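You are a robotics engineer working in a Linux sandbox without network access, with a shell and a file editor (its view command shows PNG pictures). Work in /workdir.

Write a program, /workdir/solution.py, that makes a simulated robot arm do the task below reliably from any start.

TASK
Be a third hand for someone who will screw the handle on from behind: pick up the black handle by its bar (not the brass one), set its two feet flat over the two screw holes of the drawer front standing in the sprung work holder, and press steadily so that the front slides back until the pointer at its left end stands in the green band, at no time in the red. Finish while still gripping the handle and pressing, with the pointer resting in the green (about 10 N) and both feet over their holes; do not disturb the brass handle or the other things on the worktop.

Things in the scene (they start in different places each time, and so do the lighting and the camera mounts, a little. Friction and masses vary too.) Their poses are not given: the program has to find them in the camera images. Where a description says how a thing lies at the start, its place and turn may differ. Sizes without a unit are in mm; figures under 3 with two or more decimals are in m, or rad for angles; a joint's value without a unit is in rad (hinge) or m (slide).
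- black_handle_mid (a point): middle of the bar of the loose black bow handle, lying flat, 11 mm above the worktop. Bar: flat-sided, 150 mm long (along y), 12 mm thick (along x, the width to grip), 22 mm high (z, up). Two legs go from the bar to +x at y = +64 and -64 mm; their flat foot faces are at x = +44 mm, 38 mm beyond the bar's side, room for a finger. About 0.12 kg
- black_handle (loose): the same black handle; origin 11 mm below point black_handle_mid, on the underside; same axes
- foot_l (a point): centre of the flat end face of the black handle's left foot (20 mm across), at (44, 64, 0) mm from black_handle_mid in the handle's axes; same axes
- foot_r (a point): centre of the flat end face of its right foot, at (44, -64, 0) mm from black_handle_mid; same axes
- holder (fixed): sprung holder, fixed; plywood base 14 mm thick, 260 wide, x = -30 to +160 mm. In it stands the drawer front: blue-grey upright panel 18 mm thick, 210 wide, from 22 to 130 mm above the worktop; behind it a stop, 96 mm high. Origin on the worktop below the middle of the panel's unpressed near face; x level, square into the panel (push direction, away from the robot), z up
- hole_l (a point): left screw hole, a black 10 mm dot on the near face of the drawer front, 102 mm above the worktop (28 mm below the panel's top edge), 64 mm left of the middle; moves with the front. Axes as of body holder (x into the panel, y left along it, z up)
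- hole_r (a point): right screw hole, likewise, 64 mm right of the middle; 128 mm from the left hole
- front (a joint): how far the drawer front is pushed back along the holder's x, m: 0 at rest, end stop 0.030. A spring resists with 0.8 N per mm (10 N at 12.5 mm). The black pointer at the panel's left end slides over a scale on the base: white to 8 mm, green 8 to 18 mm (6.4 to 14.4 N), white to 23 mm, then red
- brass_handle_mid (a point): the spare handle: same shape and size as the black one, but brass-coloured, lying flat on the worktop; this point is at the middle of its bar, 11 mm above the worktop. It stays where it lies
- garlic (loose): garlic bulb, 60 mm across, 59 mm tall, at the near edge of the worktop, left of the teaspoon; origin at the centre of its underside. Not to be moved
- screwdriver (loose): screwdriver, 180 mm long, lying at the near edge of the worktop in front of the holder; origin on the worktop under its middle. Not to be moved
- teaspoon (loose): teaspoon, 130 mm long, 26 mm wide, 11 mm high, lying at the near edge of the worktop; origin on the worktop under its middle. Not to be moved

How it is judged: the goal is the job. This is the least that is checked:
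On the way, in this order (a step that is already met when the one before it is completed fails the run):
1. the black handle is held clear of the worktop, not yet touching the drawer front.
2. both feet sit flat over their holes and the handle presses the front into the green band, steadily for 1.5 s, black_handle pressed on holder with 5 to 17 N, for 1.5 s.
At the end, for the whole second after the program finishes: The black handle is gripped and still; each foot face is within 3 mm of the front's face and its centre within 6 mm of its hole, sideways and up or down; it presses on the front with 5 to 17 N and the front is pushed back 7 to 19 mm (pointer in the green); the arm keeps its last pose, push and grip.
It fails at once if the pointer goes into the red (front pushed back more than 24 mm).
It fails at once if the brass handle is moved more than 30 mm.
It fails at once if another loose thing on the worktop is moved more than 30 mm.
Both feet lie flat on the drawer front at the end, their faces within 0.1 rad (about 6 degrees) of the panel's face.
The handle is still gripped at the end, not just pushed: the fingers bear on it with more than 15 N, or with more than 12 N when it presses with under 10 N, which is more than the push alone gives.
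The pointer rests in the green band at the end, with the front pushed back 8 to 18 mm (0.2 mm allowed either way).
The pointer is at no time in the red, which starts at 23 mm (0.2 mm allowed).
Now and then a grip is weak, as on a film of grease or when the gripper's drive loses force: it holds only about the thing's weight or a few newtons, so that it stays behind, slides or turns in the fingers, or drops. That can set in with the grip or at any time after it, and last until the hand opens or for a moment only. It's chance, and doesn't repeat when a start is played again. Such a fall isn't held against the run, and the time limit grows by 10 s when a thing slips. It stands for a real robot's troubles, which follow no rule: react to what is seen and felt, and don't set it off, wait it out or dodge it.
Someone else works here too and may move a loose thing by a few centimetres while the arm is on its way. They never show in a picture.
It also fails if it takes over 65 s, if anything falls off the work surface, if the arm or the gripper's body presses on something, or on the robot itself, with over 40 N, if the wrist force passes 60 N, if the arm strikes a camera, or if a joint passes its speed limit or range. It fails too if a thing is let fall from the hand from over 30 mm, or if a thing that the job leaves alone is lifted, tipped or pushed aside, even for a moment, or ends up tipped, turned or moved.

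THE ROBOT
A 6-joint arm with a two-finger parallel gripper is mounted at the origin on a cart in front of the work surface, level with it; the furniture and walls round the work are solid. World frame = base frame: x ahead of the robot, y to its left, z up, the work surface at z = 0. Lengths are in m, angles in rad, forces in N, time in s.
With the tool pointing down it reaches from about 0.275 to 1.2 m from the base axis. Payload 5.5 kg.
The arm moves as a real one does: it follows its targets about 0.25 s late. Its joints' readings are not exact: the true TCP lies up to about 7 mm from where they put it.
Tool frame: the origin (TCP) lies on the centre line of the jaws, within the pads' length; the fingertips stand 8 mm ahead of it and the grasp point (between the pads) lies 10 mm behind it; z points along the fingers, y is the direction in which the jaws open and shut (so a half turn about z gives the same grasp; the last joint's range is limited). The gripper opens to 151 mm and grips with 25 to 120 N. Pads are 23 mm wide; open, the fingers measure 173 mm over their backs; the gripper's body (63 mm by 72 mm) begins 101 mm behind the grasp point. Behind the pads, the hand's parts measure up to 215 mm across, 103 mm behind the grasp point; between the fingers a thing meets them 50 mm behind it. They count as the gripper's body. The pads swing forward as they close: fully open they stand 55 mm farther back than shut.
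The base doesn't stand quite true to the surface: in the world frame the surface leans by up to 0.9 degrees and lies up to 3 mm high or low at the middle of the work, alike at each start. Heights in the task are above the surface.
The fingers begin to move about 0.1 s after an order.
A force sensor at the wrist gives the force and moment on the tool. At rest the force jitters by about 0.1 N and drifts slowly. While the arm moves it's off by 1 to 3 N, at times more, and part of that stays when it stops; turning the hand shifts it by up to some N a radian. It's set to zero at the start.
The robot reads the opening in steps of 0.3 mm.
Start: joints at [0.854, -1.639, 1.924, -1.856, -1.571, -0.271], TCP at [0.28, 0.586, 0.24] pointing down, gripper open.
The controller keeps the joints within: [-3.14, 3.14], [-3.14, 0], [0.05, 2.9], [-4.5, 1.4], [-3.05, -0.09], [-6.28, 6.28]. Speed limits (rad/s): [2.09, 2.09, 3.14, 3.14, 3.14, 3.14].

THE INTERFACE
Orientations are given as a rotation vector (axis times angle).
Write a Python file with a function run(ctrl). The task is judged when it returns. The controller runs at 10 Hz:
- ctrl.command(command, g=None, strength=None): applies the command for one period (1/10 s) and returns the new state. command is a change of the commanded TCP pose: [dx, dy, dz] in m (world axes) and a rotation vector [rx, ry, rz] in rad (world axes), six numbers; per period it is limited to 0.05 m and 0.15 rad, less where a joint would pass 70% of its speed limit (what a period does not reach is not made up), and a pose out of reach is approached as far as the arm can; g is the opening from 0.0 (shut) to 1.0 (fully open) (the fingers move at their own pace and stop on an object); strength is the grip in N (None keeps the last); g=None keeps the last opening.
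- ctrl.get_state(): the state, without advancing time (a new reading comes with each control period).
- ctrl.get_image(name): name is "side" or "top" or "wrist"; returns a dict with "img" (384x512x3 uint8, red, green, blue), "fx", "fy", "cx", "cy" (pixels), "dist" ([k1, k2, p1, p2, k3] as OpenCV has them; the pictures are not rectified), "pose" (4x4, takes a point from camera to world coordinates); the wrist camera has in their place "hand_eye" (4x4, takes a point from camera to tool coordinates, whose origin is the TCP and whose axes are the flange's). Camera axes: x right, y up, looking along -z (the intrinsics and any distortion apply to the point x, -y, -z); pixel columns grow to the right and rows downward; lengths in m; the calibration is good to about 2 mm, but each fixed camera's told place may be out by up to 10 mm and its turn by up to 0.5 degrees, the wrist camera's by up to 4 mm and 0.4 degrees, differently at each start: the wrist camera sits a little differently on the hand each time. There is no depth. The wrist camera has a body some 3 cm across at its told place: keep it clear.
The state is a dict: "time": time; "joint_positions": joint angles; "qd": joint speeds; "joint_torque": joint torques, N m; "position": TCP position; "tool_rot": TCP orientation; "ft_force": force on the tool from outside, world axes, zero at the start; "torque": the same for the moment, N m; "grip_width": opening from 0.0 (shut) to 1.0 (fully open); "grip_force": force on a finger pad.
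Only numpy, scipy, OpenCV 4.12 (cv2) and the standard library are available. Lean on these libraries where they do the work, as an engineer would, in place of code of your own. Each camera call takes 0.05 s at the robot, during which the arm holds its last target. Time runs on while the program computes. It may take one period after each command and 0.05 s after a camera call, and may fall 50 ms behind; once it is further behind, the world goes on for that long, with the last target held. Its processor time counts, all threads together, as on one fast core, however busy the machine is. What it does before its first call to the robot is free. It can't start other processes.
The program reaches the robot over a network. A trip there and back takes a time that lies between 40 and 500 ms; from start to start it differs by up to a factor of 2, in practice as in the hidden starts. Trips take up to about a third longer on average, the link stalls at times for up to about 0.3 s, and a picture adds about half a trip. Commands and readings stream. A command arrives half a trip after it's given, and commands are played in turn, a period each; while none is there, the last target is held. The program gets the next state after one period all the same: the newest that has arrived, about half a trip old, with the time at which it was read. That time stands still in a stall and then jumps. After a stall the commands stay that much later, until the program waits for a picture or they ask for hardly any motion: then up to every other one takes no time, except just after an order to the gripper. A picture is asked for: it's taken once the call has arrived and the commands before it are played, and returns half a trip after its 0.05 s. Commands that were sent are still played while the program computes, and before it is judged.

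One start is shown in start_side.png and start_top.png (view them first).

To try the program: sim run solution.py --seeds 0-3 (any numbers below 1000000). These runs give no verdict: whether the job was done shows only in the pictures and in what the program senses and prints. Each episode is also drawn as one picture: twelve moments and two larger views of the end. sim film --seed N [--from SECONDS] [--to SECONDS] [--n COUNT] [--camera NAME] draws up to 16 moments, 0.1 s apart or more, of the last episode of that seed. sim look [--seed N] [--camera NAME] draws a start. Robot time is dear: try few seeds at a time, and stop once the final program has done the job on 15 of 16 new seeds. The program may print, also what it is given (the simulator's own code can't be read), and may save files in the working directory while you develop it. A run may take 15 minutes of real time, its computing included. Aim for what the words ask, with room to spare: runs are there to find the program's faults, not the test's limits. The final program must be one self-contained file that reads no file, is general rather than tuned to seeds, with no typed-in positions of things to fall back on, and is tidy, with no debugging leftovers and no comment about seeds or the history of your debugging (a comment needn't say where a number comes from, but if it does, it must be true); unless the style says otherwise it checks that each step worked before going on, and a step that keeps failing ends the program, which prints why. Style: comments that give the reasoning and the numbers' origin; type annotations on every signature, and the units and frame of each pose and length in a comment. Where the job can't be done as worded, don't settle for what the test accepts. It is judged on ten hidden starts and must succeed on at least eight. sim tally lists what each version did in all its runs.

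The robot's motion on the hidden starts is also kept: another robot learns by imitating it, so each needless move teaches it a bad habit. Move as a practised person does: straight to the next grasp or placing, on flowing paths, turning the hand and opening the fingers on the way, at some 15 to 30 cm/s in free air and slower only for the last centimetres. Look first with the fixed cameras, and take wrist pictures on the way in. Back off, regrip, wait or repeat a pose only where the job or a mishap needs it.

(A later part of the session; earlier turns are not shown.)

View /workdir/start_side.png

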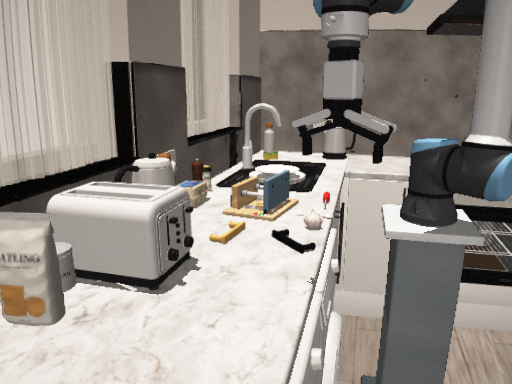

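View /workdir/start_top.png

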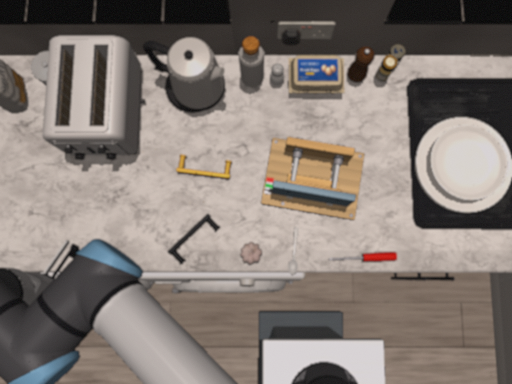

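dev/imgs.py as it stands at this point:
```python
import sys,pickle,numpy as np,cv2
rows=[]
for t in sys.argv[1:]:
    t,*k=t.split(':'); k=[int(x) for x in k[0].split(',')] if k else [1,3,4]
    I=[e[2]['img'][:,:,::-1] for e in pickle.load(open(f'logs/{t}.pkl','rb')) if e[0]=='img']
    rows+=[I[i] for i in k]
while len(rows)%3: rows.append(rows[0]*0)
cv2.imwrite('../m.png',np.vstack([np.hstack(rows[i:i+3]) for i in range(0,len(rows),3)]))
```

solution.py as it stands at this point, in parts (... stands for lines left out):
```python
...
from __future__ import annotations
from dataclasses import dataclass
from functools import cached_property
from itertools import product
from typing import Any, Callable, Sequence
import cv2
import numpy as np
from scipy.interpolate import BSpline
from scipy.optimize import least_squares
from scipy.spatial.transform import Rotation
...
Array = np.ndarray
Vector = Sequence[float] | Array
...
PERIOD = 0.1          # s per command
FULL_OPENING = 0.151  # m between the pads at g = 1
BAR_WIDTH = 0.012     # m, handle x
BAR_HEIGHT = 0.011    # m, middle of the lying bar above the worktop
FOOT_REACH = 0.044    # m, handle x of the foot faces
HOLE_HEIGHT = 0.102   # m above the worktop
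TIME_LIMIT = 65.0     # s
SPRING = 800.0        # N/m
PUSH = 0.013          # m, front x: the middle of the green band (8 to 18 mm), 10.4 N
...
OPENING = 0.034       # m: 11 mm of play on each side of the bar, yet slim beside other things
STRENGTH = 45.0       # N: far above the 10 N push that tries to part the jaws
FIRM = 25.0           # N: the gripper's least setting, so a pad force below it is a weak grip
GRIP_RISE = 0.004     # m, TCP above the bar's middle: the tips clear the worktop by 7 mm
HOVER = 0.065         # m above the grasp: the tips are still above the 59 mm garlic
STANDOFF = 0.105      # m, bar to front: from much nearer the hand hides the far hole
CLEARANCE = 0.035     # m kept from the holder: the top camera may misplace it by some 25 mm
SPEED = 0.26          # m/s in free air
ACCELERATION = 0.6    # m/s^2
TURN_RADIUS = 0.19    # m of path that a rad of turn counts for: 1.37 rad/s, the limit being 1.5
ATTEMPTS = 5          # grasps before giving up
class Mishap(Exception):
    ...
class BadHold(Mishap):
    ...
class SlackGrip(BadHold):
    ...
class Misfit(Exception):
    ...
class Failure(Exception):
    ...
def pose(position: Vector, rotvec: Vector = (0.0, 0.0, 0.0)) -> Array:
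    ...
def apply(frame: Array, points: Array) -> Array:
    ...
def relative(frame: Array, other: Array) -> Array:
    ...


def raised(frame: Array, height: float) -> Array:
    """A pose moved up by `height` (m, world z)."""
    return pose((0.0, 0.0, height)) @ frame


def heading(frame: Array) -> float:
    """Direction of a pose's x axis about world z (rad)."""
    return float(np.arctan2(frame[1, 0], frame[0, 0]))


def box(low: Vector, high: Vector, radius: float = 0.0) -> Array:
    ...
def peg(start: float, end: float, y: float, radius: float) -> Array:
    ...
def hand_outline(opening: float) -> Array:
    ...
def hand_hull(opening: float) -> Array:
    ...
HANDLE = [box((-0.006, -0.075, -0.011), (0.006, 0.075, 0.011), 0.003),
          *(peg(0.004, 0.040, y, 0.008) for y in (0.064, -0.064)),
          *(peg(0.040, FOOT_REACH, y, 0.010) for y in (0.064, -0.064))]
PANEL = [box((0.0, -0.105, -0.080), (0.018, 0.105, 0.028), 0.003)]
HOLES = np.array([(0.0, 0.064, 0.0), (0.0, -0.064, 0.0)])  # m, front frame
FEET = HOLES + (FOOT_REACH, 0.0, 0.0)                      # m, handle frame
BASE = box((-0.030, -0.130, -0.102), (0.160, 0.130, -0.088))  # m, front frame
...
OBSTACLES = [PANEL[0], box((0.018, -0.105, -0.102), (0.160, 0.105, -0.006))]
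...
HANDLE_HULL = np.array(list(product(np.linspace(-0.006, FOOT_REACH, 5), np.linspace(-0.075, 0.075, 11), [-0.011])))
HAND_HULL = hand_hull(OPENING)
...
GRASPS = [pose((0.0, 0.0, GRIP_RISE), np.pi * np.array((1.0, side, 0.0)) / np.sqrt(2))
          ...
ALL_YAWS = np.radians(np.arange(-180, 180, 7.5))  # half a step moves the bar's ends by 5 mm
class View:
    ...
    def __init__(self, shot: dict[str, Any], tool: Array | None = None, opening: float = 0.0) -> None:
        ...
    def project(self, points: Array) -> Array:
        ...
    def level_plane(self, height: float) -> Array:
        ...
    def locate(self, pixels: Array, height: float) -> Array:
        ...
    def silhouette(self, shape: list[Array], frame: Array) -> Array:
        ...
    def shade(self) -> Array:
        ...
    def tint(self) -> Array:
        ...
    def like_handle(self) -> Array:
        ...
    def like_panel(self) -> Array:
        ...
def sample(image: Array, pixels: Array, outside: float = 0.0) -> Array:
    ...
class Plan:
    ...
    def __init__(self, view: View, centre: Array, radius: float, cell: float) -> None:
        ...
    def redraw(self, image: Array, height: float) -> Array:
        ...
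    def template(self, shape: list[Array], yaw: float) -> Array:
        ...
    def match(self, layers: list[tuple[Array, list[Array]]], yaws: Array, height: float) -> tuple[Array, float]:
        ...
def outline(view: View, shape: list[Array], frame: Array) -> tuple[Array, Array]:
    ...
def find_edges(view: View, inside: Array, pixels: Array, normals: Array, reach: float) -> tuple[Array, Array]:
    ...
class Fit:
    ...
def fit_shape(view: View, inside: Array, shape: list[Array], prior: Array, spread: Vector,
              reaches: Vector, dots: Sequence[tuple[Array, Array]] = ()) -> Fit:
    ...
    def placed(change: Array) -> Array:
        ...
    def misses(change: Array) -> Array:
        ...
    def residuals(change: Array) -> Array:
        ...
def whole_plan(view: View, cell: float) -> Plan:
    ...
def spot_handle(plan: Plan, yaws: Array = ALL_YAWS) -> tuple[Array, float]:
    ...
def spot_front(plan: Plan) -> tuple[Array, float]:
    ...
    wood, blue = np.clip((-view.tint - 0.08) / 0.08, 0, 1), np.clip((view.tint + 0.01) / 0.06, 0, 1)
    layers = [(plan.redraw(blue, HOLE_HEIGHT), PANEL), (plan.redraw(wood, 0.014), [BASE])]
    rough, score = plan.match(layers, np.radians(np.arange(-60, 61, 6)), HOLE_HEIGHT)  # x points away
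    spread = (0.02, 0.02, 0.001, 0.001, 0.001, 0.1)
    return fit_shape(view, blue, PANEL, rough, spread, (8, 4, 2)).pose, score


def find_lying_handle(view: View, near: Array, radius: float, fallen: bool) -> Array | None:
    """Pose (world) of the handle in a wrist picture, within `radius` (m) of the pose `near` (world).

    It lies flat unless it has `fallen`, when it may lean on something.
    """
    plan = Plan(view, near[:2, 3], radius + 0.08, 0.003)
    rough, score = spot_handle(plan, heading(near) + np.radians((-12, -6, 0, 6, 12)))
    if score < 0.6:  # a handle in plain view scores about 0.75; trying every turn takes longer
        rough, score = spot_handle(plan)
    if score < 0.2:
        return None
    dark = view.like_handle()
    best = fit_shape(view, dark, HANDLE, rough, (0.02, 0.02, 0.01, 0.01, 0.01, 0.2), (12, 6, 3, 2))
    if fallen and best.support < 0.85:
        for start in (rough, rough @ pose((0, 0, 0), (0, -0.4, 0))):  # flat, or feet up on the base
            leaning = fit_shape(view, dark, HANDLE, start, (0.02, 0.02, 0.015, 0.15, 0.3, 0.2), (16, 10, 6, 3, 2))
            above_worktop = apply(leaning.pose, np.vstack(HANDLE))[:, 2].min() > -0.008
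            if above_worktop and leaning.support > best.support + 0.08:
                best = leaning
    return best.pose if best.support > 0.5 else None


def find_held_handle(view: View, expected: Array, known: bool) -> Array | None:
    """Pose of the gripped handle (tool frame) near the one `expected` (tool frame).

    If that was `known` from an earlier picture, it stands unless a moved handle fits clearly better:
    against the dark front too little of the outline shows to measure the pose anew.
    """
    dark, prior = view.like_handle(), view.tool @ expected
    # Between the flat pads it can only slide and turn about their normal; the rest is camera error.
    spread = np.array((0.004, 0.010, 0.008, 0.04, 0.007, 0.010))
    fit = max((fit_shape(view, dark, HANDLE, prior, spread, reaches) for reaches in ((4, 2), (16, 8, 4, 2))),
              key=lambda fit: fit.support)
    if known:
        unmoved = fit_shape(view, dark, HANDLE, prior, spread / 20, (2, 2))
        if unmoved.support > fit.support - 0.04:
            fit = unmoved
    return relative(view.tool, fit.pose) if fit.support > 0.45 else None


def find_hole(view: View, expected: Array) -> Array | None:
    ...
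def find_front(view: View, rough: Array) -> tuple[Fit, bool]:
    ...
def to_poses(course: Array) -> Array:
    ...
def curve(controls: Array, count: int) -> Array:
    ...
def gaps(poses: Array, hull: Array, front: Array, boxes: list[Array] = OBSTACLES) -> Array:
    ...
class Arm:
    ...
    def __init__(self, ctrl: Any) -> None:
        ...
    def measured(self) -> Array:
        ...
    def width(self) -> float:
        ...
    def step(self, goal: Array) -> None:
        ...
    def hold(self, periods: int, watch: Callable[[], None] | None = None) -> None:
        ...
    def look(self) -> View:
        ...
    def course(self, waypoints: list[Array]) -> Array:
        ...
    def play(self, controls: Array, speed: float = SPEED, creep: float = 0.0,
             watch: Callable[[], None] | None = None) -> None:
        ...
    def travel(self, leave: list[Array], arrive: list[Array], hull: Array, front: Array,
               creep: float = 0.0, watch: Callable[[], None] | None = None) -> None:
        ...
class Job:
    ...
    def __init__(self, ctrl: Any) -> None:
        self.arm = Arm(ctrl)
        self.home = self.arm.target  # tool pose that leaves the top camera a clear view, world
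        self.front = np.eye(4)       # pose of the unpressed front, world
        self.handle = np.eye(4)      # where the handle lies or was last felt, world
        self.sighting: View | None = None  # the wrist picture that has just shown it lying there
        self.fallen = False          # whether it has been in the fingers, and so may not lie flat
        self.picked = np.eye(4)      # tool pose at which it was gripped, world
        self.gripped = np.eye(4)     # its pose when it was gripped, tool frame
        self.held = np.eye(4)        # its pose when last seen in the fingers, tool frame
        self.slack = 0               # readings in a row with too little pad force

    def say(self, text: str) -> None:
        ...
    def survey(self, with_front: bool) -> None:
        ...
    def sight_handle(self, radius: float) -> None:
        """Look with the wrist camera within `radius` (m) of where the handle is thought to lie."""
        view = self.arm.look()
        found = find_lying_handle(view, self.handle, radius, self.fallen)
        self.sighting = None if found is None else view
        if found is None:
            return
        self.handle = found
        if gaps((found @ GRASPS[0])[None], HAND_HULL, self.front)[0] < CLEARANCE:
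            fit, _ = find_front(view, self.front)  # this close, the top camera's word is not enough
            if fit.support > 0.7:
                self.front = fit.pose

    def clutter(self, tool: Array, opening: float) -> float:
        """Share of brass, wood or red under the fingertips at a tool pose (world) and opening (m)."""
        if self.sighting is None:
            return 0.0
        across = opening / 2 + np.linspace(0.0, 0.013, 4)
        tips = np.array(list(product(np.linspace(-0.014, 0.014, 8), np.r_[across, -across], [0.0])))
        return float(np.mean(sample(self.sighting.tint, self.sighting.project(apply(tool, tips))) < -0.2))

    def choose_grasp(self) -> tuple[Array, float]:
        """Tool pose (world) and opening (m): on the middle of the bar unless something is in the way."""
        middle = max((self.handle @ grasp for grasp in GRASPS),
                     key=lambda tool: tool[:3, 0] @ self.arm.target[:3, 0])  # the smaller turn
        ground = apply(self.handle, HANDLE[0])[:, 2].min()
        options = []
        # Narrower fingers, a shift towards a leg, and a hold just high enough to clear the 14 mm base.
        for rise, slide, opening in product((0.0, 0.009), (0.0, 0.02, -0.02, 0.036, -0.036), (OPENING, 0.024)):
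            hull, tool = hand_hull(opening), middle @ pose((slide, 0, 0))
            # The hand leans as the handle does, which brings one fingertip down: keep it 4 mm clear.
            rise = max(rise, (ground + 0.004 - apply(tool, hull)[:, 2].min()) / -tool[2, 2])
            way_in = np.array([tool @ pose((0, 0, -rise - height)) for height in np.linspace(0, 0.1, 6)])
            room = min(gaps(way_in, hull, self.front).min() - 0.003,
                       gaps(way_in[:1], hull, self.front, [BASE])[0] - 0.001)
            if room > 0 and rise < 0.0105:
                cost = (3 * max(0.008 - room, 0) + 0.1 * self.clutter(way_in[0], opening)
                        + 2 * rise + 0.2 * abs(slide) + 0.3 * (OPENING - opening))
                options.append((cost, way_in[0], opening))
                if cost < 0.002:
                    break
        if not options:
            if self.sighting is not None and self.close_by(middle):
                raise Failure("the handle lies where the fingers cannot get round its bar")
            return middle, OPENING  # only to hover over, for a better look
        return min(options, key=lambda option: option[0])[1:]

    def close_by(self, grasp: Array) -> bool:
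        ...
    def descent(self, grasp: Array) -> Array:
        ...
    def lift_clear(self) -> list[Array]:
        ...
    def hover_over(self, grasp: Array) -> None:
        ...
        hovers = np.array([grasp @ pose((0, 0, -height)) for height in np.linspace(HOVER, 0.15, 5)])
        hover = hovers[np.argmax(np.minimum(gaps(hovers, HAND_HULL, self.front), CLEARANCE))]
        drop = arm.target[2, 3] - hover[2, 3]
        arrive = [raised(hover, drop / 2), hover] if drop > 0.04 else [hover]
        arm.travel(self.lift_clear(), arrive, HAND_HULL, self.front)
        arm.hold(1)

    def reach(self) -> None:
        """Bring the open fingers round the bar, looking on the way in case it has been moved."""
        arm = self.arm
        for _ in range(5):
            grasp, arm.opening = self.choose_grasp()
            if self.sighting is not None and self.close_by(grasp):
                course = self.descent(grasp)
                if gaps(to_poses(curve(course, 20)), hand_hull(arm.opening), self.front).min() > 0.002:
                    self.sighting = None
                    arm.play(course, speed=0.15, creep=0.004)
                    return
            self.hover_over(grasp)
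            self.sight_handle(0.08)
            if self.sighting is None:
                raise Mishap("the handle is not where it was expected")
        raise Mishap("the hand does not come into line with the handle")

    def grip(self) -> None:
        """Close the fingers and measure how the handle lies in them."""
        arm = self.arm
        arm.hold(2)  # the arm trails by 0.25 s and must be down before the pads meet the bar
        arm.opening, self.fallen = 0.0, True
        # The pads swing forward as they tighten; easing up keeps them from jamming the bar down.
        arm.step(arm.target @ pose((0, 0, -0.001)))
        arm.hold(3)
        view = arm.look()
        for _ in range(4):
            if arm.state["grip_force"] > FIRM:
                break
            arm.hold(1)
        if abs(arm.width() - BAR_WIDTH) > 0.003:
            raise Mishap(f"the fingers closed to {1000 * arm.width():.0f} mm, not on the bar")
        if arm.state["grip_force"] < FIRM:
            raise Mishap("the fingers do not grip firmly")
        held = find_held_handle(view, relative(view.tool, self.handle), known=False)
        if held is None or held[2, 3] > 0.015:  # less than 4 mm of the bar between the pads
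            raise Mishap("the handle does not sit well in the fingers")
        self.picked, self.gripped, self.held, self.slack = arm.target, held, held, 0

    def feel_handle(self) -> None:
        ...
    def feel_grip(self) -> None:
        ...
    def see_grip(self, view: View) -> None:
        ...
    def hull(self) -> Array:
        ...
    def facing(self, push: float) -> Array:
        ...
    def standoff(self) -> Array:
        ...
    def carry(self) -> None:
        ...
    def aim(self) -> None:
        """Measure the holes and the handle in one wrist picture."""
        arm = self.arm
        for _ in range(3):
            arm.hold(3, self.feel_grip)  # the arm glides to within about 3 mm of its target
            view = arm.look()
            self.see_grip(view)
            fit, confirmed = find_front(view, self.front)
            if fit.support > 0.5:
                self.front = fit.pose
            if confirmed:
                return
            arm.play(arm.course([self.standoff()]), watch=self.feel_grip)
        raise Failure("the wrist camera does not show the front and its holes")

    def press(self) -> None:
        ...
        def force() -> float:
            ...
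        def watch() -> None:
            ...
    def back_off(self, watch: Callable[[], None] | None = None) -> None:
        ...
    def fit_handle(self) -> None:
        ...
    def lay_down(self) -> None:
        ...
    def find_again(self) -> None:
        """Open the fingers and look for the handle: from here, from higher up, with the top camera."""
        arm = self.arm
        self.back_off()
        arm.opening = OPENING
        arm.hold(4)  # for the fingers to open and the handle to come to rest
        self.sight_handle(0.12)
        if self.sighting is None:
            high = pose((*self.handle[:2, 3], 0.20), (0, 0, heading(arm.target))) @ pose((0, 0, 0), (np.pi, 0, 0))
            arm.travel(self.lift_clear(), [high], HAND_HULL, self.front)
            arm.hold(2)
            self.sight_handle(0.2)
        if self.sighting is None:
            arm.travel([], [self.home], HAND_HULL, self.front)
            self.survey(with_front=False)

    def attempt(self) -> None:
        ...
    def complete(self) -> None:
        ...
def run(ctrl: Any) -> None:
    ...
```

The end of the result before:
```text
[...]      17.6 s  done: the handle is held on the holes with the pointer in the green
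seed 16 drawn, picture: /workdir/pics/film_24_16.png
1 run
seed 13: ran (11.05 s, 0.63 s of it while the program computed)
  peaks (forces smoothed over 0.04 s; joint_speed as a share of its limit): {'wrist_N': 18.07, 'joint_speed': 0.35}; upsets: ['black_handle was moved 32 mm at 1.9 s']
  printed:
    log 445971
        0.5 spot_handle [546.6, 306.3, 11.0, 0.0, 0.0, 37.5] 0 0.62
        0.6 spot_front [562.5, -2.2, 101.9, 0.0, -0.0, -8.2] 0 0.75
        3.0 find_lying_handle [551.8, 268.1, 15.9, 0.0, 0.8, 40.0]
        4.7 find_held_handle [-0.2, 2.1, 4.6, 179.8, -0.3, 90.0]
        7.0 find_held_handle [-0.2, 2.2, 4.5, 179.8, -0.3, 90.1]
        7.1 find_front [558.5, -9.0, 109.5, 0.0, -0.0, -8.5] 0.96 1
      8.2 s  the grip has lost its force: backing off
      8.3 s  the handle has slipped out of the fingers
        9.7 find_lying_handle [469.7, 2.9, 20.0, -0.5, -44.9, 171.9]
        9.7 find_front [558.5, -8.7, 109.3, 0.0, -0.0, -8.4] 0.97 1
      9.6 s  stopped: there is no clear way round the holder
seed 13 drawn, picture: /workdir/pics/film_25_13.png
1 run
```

```bash
cd /workdir/dev; python3 imgs.py 977142:3,4,5,6 445971:4
```

View /workdir/m.png

View /workdir/pics/film_25_13.png

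```text
Traceback (most recent call last):
  File "/workdir/dev/imgs.py", line 5, in <module>
    I=[e[2]['img'][:,:,::-1] for e in pickle.load(open(f'logs/{t}.pkl','rb')) if e[0]=='img']
                                      ~~~~~~~~~~~^^^^^^^^^^^^^^^^^^^^^^^^^^^^
ModuleNotFoundError: No module named 'program'
```

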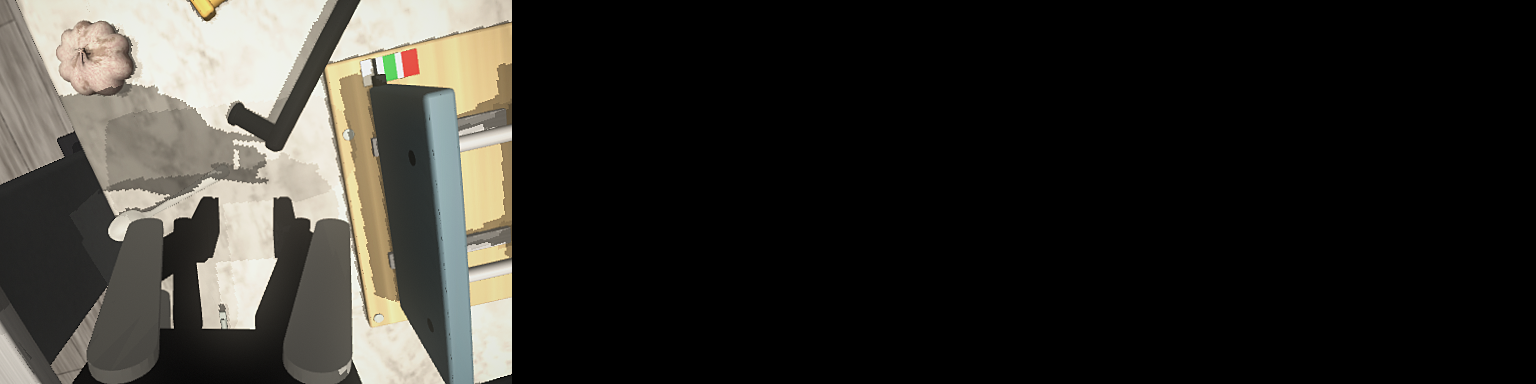

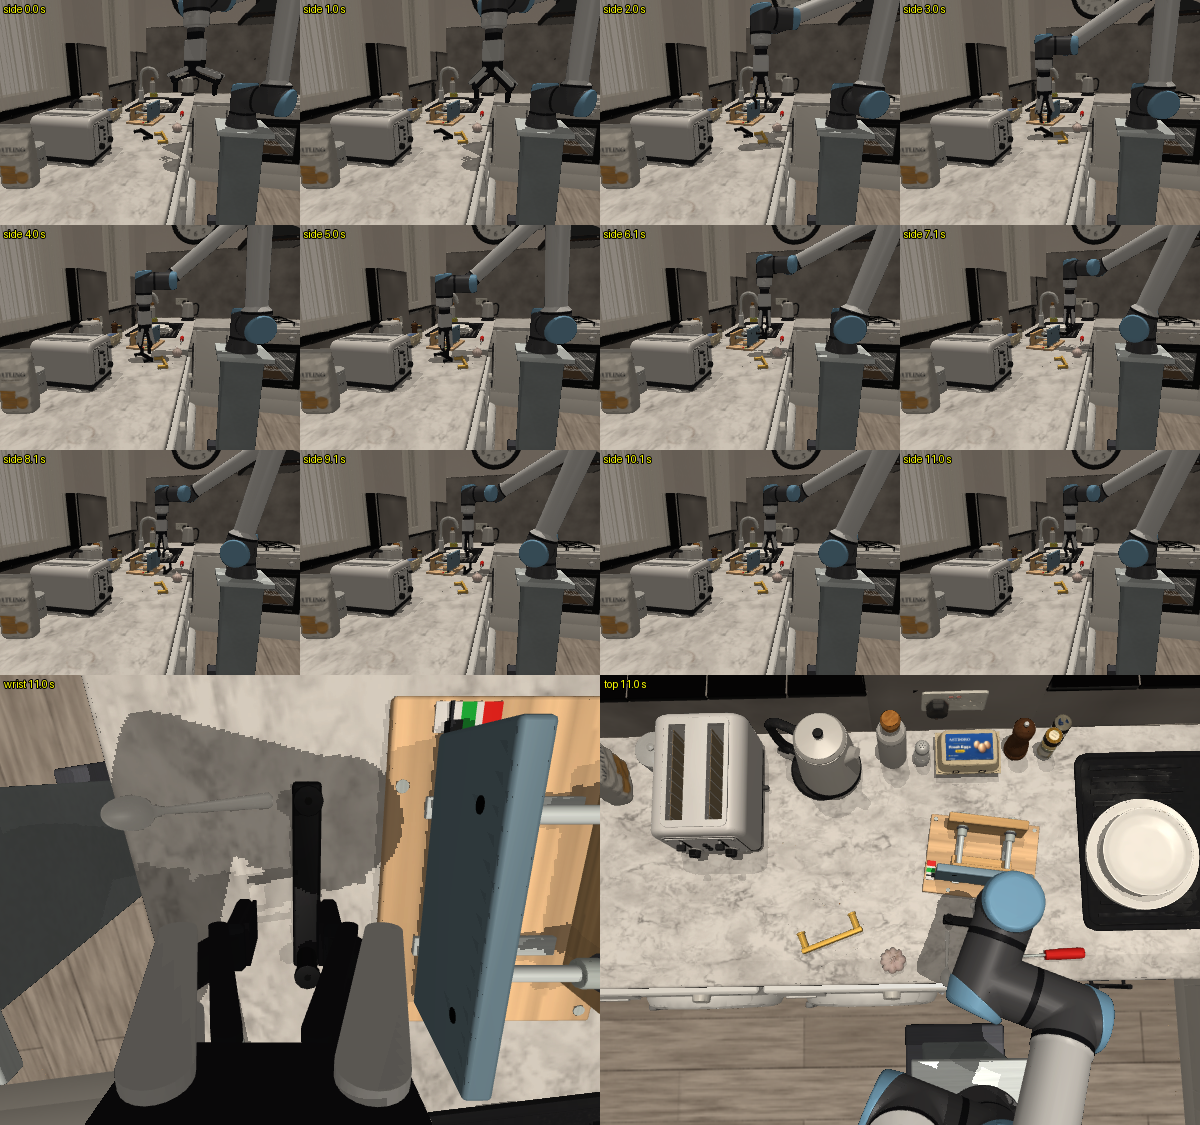

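```bash
cd /workdir; python3 - <<'E'
s=open('solution.py').read()
def rep(a,b,n=1):
    global s
    assert s.count(a)>=1,a
    s=s.replace(a,b)
def between(a,b,new):
    global s
    i=s.index(a); j=s.index(b,i); s=s[:i]+new+s[j:]
between("def find_lying_handle","def find_held_handle",'''def find_lying_handle(view: View, near: Array, radius: float, ground: float | None) -> Array | None:
    """Pose (world) of the handle in a wrist picture, within `radius` (m) of the pose `near` (world).

    It starts flat. Once it has been gripped the worktop's height `ground` (m, world) is known, and
    it may have fallen: onto something, onto its back or onto its feet.
    """
    plan = Plan(view, near[:2, 3], radius + 0.08, 0.003)
    rough, score = spot_handle(plan, heading(near) + np.radians((-12, -6, 0, 6, 12)))
    if score < 0.6:  # a handle in plain view scores about 0.75; trying every turn takes longer
        rough, score = spot_handle(plan)
    if score < 0.2:
        return None
    dark, level = view.like_handle(), (0.02, 0.02, 0.01, 0.01, 0.01, 0.2)
    best = fit_shape(view, dark, HANDLE, rough, level, (12, 6, 3, 2))
    if ground is not None and best.support < 0.85:
        leaning, upright = (0.02, 0.02, 0.01, 0.15, 0.3, 0.2), (0.004, 0.02, 0.02, 0.2, 0.02, 0.02)
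        # The bar's height (m) and its turn about itself (rad): flat, feet raised, back, feet.
        for height, turn, spread in ((BAR_HEIGHT, 0.0, leaning), (BAR_HEIGHT, -0.4, leaning),
                                     (BAR_WIDTH / 2, -np.pi / 2, upright), (FOOT_REACH, np.pi / 2, upright)):
            place = view.locate(view.project(rough[None, :3, 3]), ground + height)[0]
            start = pose((*place, ground + height), (0, 0, heading(rough))) @ pose((0, 0, 0), (0, turn, 0))
            fit = fit_shape(view, dark, HANDLE, start, spread, (20, 10, 6, 3, 2))
            lowest = apply(fit.pose, np.vstack(HANDLE))[:, 2].min()
            if lowest > ground - 0.008 and fit.support > best.support + 0.05:
                best = fit
    return best.pose if best.support > 0.5 else None


''')
rep('''        self.fallen = False          # whether it has been in the fingers, and so may not lie flat
''','''        self.ground: float | None = None   # the worktop's height by the first grasp, m, world
''')
rep('''        self.handle = np.eye(4) ''','''        self.front_sure = False      # whether the wrist camera has confirmed it
        self.handle = np.eye(4) ''')
rep("radius, self.fallen)","radius, self.ground)")
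between("        if gaps((found @ GRASPS[0])","    def choose_grasp",'''        if not self.front_sure and gaps((found @ GRASPS[0])[None], HAND_HULL, self.front)[0] < CLEARANCE:
            self.sight_front(view, 0.8)  # this close, the top camera's word is not enough

    def sight_front(self, view: View, least: float) -> None:
        """Take the front's pose from a wrist picture if the holes or `least` of its outline agree."""
        fit, self.front_sure = find_front(view, self.front)
        if self.front_sure or fit.support > least:
            self.front = fit.pose

    def clutter(self, tool: Array, xs: Array, ys: Array) -> float:
        """Share of brass, wood or red on a grid (m, tool frame) with the tool at the given pose (world)."""
        if self.sighting is None:
            return 0.0
        pixels = self.sighting.project(apply(tool, np.array(list(product(xs, ys, [0.0])))))
        return float(np.mean(sample(self.sighting.tint, pixels) < -0.2))

''')
rep('''                cost = (3 * max(0.008 - room, 0) + 0.1 * self.clutter(way_in[0], opening)
''','''                finger = opening / 2 + np.linspace(0.0, 0.013, 4)
                clutter = self.clutter(way_in[0], np.linspace(-0.014, 0.014, 8), np.r_[finger, -finger])
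                cost = (3 * max(0.008 - room, 0) + 0.1 * clutter
''')
between("            fit, confirmed = find_front(view, self.front)","                return\n",'''            self.sight_front(view, 0.5)
            if self.front_sure:
''')
rep('''        arm.opening, self.fallen = 0.0, True
''','''        if self.ground is None:
            self.ground = self.handle[2, 3] - BAR_HEIGHT
        arm.opening = 0.0
''')
rep('''    def reach(self) -> None:''','''    def topple(self) -> None:
        """Tip a handle that stands on its back or feet onto its side, with a finger on each leg."""
        arm = self.arm
        # At 117 mm the 11 mm fingers meet both legs, so it cannot swivel. Their 80 mm links then set
        # the tips 25 mm back: with the TCP 16 mm up they are 33 mm up, above the fallen handle.
        opening, height = 0.117, apply(self.handle, np.vstack(HANDLE))[:, 2].min() + 0.016
        hull = np.array([(side * (0.032 if z < -0.11 else 0.014), y, z) for side in (-1, 1)
                         for y in np.linspace(-0.1, 0.1, 15) for z in np.linspace(-0.017, -0.13, 9)])
        across = np.arctan2(self.handle[1, 2], self.handle[0, 2])
        yaw = heading(arm.target) + (across - heading(arm.target) + np.pi / 2) % np.pi - np.pi / 2
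        middle = pointing_down((*self.handle[:2, 3], height), yaw)
        options = []
        for way in (1, -1):
            # It falls once tipped 36 degrees; fingers 15 mm past the bar's middle tip it by over 45.
            sweep = np.array([middle @ pose((way * x, 0, z)) for x, z in
                              ((-0.032, -0.09), (-0.032, -0.02), (-0.032, 0), (-0.02, 0), (0.015, 0))])
            if gaps(sweep, hull, self.front).min() > 0.004:
                landing = self.clutter(middle, way * np.linspace(0.015, 0.07, 8), np.linspace(-0.08, 0.08, 17))
                options.append((landing, list(sweep)))
        if not options:
            raise Failure("the handle stands upright, too near the holder to be tipped over")
        self.say("the handle stands upright: tipping it over")
        sweep = min(options, key=lambda option: option[0])[1]
        arm.opening = opening
        arm.travel(self.lift_clear(), sweep[:1], hull, self.front)
        arm.play(arm.course(sweep[1:]), speed=0.15, creep=0.03)
        arm.play(arm.course([raised(arm.target, 0.09)]))
        arm.opening = OPENING
        arm.hold(4)

    def reach(self) -> None:''')
rep('''        for _ in range(5):
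            grasp, arm.opening = self.choose_grasp()
            if self.sighting is not None and self.close_by(grasp):
                course = self.descent(grasp)
                if gaps(to_poses(curve(course, 20)), hand_hull(arm.opening), self.front).min() > 0.002:
                    self.sighting = None
                    arm.play(course, speed=0.15, creep=0.004)
                    return
            self.hover_over(grasp)
''','''        for _ in range(5):
            if abs(self.handle[2, 0]) > 0.85:
                self.topple()
            else:
                grasp, arm.opening = self.choose_grasp()
                course = self.descent(grasp)
                if (self.sighting is not None and self.close_by(grasp)
                        and gaps(to_poses(curve(course, 20)), hand_hull(arm.opening), self.front).min() > 0.002):
                    self.sighting = None
                    arm.play(course, speed=0.15, creep=0.004)
                    return
                self.hover_over(grasp)
''')
rep('''def heading(frame''','''def pointing_down(position: Vector, yaw: float) -> Array:
    """Tool pose at `position` (m, world), fingers down, its x axis at `yaw` (rad) about world z."""
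    return pose(position, (0.0, 0.0, yaw)) @ pose((0.0, 0.0, 0.0), (np.pi, 0.0, 0.0))


def heading(frame''')
rep("pose((*self.handle[:2, 3], 0.20), (0, 0, heading(arm.target))) @ pose((0, 0, 0), (np.pi, 0, 0))","pointing_down((*self.handle[:2, 3], 0.20), heading(arm.target))")
open('solution.py','w').write(s)
E
sed -i "s/a\[1:\],r))/a[1:],(r[0].pose,r[1]) if n=='find_front' else r))/" dev/harness.txt
cd dev; cat > program.py <<'E'
class Fit: pass
E
cat > t10.py <<'E'
import sys,pickle,time; sys.path.insert(0,'..')
import solution
from solution import *
np.set_printoptions(precision=1,suppress=True,linewidth=200)
def show(T): return None if T is None else np.r_[T[:3,3]*1000,Rotation.from_matrix(T[:3,:3]).as_euler('xyz',degrees=True)]
_f=solution.fit_shape; S=[]
def f(*a):
    r=_f(*a); S.append(round(r.support,2)); return r
solution.fit_shape=f; ims=[]
for t in sys.argv[1:]:
    L=pickle.load(open(f'logs/{t}.pkl','rb')); g=None
    for e in L:
        if e[0]=='img': im=e
        if e[0]=='call' and e[1]=='find_lying_handle':
            if g is None: g=e[4][2,3]-.011; continue
            v=View(im[2],e[2],.034); S.clear(); r=find_lying_handle(v,e[3][0],e[3][1],g); print(t,show(r),S)
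            b=im[2]['img'][:,:,::-1].copy() if r is None else np.uint8(v.rgb[:,:,::-1]).copy()
            if r is not None: cv2.drawContours(b,cv2.findContours(v.silhouette(HANDLE,r),1,1)[0],-1,(0,0,255),1)
            ims.append(b)
while len(ims)%3: ims.append(ims[0]*0)
cv2.imwrite('../m.png',np.vstack([np.hstack(ims[i:i+3]) for i in range(0,len(ims),3)]))
E
python3 t10.py 962068 977142 445971
```

View /workdir/m.png

```text
962068 [547.5 139.1  49.2  -0.   -1.  134.5] [0.81, 0.95, 0.95, 0.49, 0.18]
977142 [546.7 139.8  46.2  -0.   -1.1 135.1] [0.81, 0.92, 0.93, 0.48, 0.49]
977142 [545.5 138.7  27.8   1.4  16.7 135.3] [0.55, 0.92, 0.76, 0.5, 0.45]
977142 [545.3 139.   27.7   0.1  10.2 134.9] [0.54, 0.89, 0.89, 0.36, 0.39]
445971 [ 469.9    2.6   12.7  -67.8  -89.8 -120.5] [0.13, 0.54, 0.79, 0.96, 0.64]
```

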